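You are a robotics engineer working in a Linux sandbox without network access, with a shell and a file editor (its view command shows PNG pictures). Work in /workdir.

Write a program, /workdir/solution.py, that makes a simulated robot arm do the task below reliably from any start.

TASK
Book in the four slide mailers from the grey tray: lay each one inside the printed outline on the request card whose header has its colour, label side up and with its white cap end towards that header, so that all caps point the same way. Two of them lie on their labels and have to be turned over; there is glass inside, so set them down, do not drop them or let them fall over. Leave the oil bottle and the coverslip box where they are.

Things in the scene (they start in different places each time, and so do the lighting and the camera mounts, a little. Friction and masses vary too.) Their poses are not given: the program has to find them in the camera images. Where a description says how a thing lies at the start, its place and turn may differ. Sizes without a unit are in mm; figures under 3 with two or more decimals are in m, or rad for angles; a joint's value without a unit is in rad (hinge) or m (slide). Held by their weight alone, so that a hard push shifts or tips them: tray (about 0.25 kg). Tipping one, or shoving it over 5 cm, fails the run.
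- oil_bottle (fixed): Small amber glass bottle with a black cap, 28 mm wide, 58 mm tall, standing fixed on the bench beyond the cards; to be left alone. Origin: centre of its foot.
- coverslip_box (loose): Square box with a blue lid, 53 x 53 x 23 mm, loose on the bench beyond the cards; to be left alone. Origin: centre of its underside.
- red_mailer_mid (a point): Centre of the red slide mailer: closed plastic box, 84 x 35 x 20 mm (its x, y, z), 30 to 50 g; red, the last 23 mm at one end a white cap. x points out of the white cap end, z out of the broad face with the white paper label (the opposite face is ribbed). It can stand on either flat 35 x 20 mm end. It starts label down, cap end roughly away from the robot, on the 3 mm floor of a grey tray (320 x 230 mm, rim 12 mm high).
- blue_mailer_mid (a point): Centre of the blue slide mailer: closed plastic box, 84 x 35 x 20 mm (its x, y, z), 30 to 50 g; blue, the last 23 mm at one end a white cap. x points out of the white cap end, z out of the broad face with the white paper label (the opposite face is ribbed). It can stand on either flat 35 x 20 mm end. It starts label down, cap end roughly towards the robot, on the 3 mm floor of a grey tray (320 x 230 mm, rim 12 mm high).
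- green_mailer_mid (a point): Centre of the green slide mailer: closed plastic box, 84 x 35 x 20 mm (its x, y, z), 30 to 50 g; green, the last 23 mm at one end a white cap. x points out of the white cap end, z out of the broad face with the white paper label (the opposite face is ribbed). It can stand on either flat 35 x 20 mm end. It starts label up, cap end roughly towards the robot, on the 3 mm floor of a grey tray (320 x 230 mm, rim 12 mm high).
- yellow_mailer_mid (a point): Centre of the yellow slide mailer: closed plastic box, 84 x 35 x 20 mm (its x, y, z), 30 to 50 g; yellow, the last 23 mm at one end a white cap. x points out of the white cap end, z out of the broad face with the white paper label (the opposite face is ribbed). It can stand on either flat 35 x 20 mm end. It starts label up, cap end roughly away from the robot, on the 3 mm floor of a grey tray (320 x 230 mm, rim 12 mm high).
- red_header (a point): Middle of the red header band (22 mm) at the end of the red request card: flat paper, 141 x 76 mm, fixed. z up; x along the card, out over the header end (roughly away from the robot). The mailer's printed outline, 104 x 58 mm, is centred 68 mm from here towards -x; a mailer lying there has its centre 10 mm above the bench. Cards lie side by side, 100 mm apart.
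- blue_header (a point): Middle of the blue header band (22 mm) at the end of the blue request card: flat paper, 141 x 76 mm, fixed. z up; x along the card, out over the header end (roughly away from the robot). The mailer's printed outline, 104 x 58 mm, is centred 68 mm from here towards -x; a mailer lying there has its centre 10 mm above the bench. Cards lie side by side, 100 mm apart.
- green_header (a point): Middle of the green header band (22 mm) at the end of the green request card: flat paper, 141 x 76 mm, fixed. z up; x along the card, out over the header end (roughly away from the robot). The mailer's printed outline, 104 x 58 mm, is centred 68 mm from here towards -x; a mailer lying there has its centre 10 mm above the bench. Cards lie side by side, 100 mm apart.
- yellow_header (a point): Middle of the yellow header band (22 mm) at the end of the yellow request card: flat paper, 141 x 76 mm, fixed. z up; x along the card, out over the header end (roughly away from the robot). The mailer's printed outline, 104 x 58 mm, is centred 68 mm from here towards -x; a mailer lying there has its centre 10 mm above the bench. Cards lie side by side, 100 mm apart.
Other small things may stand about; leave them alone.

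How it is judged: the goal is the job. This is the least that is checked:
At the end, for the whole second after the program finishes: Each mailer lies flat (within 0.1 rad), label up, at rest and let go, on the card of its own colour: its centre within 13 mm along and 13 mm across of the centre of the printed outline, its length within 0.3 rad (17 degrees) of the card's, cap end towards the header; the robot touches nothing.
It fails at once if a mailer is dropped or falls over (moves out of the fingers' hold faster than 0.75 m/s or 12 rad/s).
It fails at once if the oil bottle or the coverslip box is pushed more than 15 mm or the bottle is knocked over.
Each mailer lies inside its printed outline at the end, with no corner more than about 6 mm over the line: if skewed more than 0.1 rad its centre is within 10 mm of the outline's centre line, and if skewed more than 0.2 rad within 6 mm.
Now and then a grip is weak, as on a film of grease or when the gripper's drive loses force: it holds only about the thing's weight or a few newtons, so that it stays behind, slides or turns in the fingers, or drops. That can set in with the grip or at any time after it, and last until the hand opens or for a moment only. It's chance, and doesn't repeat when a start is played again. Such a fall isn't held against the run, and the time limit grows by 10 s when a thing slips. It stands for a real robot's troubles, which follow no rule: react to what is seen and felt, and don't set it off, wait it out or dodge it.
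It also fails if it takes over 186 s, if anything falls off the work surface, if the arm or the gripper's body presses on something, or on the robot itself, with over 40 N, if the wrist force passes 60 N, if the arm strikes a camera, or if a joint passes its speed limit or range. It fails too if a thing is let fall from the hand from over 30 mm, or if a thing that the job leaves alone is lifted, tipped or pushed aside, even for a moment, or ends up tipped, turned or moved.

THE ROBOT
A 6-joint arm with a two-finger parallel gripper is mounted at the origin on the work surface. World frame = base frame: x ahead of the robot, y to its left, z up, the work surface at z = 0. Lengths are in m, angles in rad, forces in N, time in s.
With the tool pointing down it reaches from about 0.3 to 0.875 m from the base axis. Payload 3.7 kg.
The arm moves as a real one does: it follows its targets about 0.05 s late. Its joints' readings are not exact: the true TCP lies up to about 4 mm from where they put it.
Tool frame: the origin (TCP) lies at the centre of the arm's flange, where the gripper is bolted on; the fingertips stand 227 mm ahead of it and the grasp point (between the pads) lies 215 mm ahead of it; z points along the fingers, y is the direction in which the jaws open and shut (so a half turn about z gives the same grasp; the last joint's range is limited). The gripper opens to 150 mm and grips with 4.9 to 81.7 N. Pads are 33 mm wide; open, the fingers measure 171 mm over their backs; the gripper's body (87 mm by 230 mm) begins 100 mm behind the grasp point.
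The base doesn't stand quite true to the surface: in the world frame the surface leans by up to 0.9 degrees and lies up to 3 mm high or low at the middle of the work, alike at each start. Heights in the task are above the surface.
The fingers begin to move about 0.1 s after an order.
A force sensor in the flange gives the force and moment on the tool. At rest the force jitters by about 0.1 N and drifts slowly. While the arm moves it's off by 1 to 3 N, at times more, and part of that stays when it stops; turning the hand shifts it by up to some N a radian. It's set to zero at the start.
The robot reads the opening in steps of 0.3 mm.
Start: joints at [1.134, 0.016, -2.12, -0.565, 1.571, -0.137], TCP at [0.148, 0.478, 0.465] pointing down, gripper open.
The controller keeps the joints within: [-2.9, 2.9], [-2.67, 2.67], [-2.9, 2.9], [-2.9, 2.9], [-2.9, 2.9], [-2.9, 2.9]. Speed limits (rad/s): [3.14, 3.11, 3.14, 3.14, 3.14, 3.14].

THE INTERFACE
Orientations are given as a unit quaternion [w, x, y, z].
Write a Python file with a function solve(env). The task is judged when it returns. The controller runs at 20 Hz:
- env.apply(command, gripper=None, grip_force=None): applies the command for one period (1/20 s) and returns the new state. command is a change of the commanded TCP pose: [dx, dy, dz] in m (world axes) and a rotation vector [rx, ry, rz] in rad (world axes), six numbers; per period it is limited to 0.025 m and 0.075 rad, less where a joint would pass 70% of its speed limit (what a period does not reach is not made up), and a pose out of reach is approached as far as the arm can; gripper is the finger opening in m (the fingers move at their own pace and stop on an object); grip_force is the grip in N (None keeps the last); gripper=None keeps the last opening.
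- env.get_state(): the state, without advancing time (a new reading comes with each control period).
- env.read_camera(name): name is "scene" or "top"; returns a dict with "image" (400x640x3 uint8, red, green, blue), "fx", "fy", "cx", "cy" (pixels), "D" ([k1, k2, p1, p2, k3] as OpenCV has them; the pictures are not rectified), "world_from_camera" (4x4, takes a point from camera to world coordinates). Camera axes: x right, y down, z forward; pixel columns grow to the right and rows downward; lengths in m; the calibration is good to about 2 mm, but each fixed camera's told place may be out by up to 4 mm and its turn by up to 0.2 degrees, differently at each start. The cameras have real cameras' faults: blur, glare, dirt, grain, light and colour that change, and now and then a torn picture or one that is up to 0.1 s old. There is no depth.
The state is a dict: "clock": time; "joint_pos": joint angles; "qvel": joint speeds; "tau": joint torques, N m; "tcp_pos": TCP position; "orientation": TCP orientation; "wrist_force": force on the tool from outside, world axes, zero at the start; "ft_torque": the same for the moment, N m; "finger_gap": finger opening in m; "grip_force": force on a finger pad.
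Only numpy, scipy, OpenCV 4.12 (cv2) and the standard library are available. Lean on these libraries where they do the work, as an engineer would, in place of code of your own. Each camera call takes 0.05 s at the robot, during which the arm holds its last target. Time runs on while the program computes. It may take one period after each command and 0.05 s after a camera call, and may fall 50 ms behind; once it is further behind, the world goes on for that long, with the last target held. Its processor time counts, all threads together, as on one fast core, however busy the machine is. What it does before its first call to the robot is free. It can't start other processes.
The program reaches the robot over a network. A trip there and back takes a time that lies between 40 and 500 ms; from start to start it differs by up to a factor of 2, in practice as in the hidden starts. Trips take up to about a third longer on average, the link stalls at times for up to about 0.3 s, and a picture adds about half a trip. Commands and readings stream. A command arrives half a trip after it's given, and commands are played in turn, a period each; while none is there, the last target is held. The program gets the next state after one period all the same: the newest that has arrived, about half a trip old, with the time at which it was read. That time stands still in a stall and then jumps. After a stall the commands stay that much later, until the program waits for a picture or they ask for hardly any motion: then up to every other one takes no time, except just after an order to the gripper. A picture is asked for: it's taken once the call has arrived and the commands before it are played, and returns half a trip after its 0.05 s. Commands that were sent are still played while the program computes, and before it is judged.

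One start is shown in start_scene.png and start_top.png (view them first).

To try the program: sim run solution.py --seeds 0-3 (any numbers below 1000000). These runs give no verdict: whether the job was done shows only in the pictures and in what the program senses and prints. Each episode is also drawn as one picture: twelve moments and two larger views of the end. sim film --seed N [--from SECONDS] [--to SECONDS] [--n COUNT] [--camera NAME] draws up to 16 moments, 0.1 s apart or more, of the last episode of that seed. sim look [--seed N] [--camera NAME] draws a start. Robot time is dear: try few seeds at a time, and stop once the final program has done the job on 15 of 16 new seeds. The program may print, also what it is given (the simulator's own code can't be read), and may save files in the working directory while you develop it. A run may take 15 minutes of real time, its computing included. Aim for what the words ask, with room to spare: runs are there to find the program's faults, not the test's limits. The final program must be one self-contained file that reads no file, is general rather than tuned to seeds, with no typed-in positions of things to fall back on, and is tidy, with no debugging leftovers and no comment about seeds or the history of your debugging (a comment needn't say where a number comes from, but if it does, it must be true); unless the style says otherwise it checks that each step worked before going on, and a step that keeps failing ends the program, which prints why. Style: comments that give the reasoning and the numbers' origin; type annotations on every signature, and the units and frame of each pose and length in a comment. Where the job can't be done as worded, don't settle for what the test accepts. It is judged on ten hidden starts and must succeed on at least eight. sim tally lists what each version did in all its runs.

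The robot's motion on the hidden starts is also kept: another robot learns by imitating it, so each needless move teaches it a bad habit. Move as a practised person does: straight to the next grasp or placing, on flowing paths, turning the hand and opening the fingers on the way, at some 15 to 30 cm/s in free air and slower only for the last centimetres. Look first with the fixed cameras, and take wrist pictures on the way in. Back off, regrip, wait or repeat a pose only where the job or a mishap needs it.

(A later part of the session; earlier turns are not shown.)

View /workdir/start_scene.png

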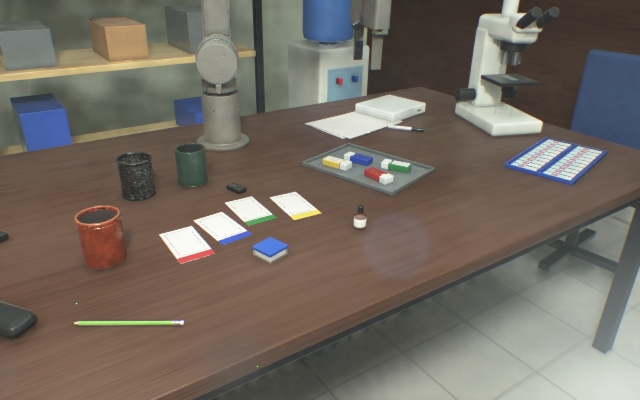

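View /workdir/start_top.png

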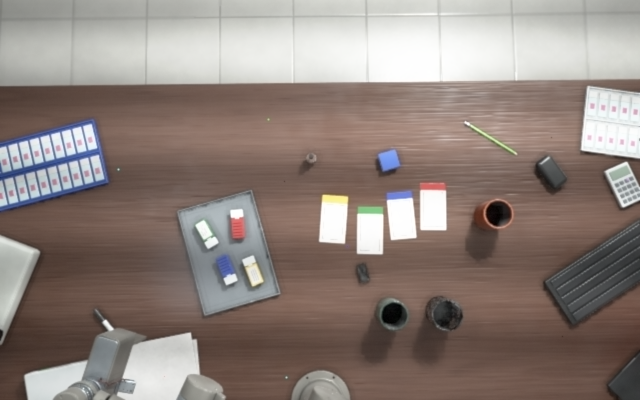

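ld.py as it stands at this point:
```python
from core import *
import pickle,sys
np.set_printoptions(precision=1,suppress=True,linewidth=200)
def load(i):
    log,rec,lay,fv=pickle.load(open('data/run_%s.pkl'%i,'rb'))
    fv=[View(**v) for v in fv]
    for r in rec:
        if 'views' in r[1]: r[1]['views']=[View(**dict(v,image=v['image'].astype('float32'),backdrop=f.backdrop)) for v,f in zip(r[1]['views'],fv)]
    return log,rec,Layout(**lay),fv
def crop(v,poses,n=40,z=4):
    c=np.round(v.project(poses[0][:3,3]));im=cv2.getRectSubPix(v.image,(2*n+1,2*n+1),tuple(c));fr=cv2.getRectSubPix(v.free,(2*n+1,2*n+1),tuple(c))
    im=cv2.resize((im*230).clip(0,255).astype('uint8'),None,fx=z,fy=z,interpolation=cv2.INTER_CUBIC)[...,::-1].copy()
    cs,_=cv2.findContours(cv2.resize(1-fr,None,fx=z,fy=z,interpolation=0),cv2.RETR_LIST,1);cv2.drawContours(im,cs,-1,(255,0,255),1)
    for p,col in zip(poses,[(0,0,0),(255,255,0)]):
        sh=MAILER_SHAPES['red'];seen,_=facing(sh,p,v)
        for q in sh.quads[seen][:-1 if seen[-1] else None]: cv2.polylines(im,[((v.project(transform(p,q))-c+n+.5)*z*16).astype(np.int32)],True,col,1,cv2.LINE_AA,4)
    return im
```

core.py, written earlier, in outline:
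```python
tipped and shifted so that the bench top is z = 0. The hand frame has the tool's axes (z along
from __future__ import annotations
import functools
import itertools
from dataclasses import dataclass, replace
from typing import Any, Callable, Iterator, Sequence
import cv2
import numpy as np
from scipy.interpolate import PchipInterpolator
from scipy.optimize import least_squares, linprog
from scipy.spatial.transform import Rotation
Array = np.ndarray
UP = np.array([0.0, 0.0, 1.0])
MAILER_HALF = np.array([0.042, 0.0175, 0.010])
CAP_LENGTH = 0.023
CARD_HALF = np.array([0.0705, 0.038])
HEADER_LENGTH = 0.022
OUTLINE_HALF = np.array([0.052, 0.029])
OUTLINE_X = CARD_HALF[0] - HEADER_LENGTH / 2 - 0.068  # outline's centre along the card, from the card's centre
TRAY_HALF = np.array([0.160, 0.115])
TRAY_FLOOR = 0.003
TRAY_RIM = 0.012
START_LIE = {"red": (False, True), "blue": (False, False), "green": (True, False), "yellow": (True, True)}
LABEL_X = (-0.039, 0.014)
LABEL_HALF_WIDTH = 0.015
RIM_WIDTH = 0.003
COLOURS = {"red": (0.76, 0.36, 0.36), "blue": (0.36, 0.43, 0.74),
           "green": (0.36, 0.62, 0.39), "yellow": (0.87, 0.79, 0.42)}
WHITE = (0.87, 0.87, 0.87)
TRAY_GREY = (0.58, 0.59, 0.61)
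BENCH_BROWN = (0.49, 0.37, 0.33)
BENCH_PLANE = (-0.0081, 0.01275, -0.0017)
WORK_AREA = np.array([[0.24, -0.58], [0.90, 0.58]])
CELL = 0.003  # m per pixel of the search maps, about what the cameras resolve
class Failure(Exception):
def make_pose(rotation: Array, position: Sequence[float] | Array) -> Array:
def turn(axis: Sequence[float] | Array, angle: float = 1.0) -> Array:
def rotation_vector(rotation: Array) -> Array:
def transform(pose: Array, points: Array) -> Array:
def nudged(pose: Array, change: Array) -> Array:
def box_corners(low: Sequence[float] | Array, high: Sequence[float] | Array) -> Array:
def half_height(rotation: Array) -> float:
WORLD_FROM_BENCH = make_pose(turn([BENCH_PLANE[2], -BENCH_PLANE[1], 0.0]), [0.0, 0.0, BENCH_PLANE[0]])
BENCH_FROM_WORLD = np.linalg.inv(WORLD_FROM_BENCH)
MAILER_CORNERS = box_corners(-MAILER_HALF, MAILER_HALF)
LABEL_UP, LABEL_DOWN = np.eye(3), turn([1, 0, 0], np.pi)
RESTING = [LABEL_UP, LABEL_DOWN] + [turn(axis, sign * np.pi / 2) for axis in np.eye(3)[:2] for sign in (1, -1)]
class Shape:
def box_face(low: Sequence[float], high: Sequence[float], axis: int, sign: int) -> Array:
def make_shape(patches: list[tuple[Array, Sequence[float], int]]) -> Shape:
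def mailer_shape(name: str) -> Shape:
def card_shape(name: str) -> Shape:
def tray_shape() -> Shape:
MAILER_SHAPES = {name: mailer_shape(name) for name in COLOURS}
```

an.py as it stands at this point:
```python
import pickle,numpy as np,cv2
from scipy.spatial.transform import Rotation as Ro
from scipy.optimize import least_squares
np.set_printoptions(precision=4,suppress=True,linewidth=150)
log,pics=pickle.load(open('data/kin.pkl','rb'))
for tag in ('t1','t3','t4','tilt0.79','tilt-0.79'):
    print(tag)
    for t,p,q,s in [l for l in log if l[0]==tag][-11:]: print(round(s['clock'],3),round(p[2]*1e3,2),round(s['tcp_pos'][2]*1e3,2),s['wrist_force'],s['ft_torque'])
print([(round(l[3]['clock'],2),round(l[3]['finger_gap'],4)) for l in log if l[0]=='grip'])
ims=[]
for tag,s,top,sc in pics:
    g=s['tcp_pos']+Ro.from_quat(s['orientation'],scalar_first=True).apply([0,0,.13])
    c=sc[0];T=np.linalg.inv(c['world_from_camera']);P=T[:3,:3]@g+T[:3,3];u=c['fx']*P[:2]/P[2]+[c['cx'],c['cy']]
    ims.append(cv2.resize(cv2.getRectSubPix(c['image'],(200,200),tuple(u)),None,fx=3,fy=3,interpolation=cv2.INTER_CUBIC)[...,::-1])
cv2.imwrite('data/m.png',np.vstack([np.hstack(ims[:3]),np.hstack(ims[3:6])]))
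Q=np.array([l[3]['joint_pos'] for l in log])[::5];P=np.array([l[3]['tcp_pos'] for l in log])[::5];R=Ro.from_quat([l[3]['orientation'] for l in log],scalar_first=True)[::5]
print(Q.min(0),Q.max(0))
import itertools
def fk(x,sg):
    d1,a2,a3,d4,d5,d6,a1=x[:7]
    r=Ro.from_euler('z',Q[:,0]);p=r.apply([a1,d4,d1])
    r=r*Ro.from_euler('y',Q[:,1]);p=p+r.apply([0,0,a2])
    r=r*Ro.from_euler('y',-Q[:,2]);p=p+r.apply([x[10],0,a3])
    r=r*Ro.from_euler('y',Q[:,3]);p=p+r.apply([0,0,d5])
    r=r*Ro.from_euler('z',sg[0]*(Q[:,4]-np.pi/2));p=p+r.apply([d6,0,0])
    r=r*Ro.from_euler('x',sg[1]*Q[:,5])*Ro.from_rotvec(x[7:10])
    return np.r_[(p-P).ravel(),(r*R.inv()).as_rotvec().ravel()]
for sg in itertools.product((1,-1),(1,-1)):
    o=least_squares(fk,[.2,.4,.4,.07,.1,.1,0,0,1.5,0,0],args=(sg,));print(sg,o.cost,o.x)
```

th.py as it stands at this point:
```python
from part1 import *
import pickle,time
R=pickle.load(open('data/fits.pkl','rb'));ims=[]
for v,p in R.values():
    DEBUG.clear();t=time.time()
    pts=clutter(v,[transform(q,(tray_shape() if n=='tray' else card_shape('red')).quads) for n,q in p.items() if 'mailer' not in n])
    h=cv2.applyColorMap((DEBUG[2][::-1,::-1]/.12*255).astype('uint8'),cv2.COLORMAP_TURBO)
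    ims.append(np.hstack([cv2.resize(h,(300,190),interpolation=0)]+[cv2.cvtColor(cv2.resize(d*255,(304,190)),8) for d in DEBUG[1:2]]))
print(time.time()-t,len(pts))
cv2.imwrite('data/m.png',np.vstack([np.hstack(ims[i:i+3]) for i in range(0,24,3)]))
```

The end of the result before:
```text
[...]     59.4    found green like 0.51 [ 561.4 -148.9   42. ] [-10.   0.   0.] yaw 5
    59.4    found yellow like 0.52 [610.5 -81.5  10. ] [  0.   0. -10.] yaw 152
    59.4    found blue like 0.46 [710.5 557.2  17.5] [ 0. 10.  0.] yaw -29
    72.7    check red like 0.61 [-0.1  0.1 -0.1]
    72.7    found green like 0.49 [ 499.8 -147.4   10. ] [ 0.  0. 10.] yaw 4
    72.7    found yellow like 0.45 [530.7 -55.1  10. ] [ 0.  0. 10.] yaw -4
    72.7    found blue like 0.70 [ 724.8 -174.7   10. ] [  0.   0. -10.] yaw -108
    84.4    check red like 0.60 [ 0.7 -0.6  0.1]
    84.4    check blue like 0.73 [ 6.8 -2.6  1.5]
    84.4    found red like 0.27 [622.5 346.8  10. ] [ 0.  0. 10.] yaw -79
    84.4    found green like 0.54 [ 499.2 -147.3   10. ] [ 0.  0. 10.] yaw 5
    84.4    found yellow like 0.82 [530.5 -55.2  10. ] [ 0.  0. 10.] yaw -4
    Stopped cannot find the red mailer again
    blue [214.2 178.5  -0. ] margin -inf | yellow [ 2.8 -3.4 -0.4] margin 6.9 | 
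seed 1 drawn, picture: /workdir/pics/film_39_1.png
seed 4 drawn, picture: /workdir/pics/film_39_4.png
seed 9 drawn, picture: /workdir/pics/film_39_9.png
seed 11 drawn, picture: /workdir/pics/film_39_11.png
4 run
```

```bash
cd /workdir; sim film --seed 1 --from 38.2 --to 39.7 --n 6;  sim film --seed 1 --from 38.2 --to 39.7 --n 6 --camera top
```

View /workdir/pics/film_39_1.png

View /workdir/pics/film_39_11.png

```text
picture: /workdir/pics/part_0_1.png
picture: /workdir/pics/part_1_1.png
```

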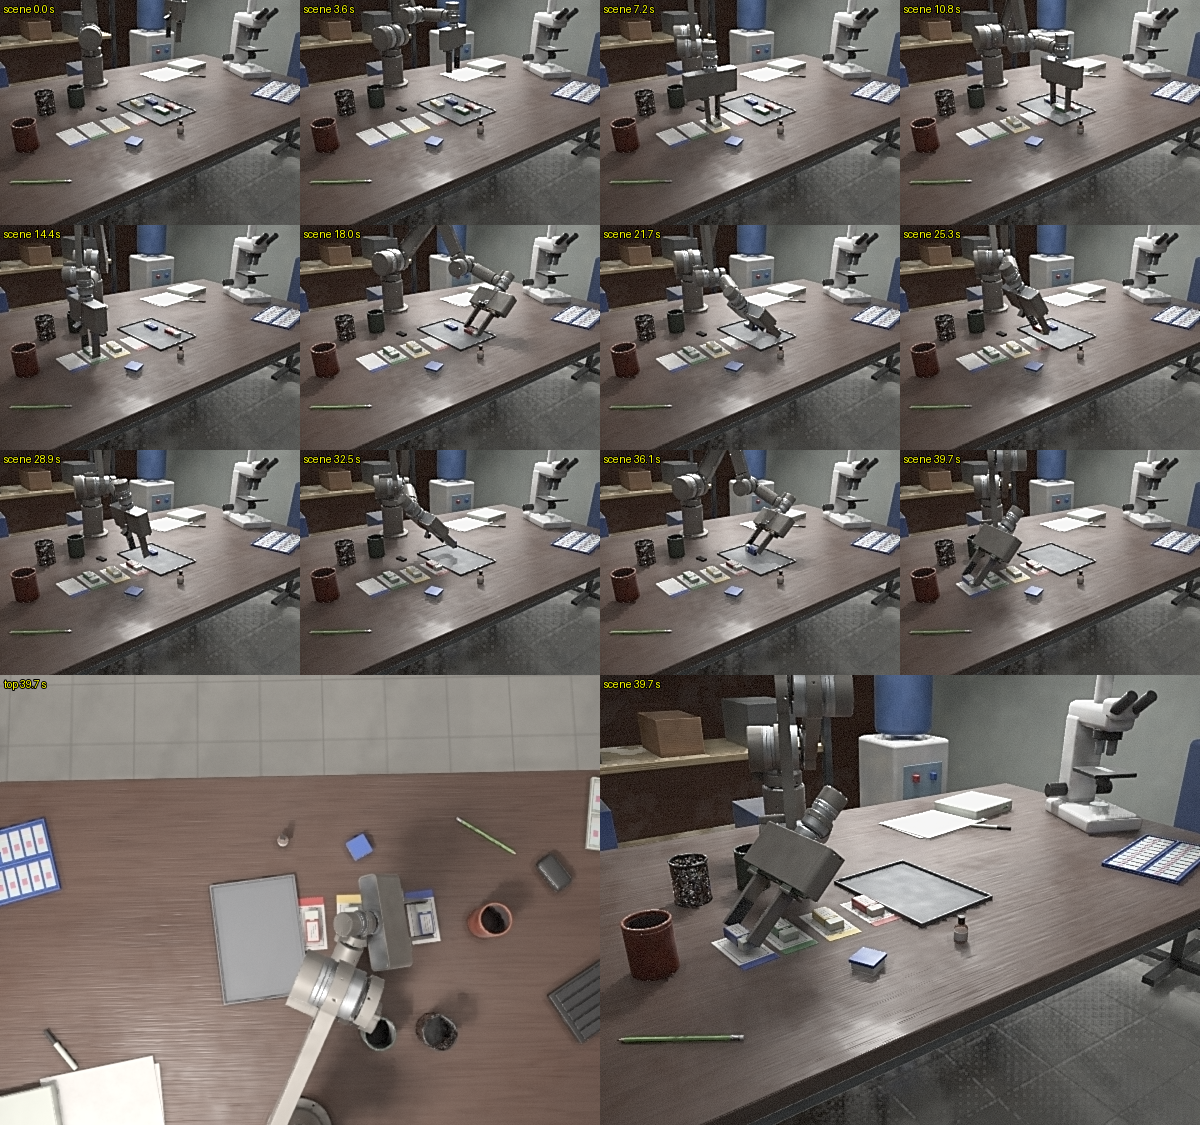

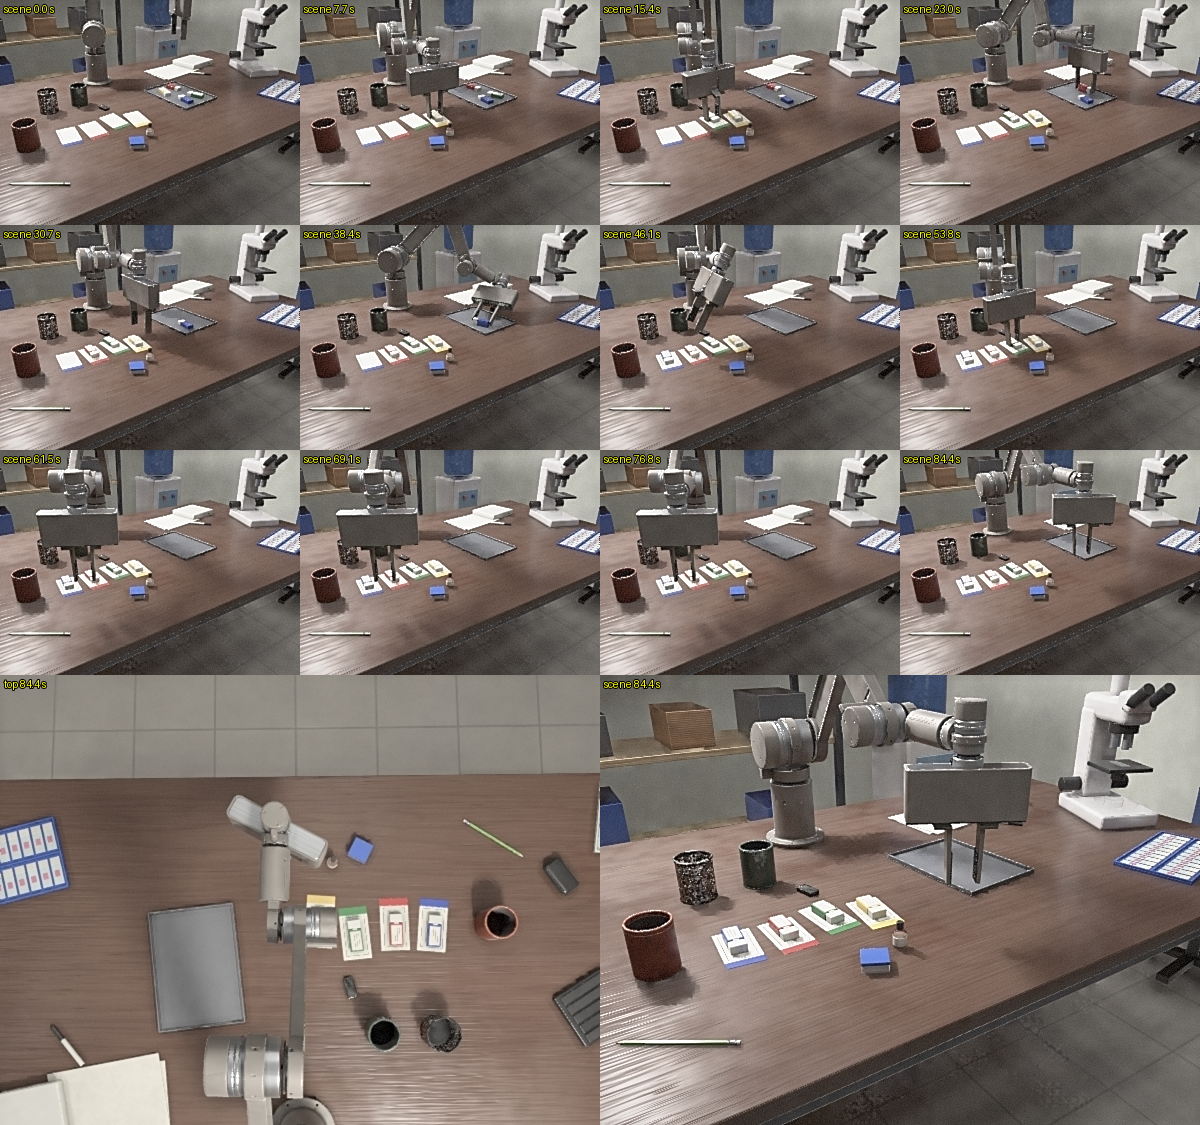

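```bash
cd /workdir; cat > v2.py <<'E'
from ld import *
import core
ims=[]
log,pics=pickle.load(open('data/kin.pkl','rb'))
items=[]
class E:
    def __init__(s,st): s.st=st
    def get_state(s): return s.st
for tag,s,top,sc in [pics[i] for i in (1,4,5)]: items.append(([make_view(top),make_view(sc)],Robot(E(s)).hand))
log,rec,lay,fv=load(540)
items+= [(r[1]['views'],r[3]) for r in rec if r[0]=='set'][2::3]+[(r[1]['views'],r[3]) for r in rec if r[0]=='check'][2:3]
for views,hand in items:
    q,sk=posture(hand);n=np.array([-np.sin(q[0]),np.cos(q[0]),0]);row=[]
    for v in views:
        c=np.round(v.project(sk[2]));im=cv2.resize((cv2.getRectSubPix(v.image,(141,141),tuple(c))*260).clip(0,255).astype('uint8'),None,fx=3.4,fy=3.4,interpolation=cv2.INTER_CUBIC)[...,::-1].copy()
        P=lambda p:((v.project(p)-c+70.5)*3.4).astype(np.int32)
        cv2.polylines(im,[P(sk)],False,(0,255,0),1)
        a=np.linspace(0,6.3,30)[:,None]
        for l in (-.07,0,.11): cv2.polylines(im,[P(sk[2]+l*n+.05*(np.cos(a)*UP+np.sin(a)*np.cross(n,UP)))],False,(0,255,255),1)
        row.append(im)
    ims.append(np.hstack(row))
cv2.imwrite('data/m.png',np.vstack([np.hstack(ims[i:i+2]) for i in (0,2,4)]))
rows=[]
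for i in (496,540,506):
    log,rec,lay,fv=load(i)
    for r in [r for r in rec if r[0]=='check'][:3]:
        row=[]
        for v in r[1]['views']:
            p=r[1]['seen']['pose'];sh=MAILER_SHAPES[r[1]['name']];pa=Patch(sh,p,v,3);c=np.round(v.project(p[:3,3]))
            cover=coverage(sh,p,v,pa.seen,pa.pixels,BLUR);ins=cover.sum(0)
            d=v.image.copy();x,y=pa.pixels.T;d[y,x]=cover.T@pa.colours[pa.seen]+(1-ins[:,None])*v.backdrop[y,x]
            for im in (v.image,d):
                im=cv2.resize((cv2.getRectSubPix(im,(45,45),tuple(c))*230).clip(0,255).astype('uint8'),None,fx=5,fy=5,interpolation=0)[...,::-1].copy();row.append(im)
            cv2.putText(im,'%.2f'%(pa.likeness(p) if pa.share>.2 else 0),(0,20),0,.7,(0,255,0),2)
        rows.append(np.hstack(row))
rows=rows[:8];cv2.imwrite('data/z0.png',np.vstack([np.hstack(rows[i:i+2]) for i in range(0,8,2)]))
E
python3 v2.py
```

View /workdir/data/m.png

View /workdir/data/z0.png

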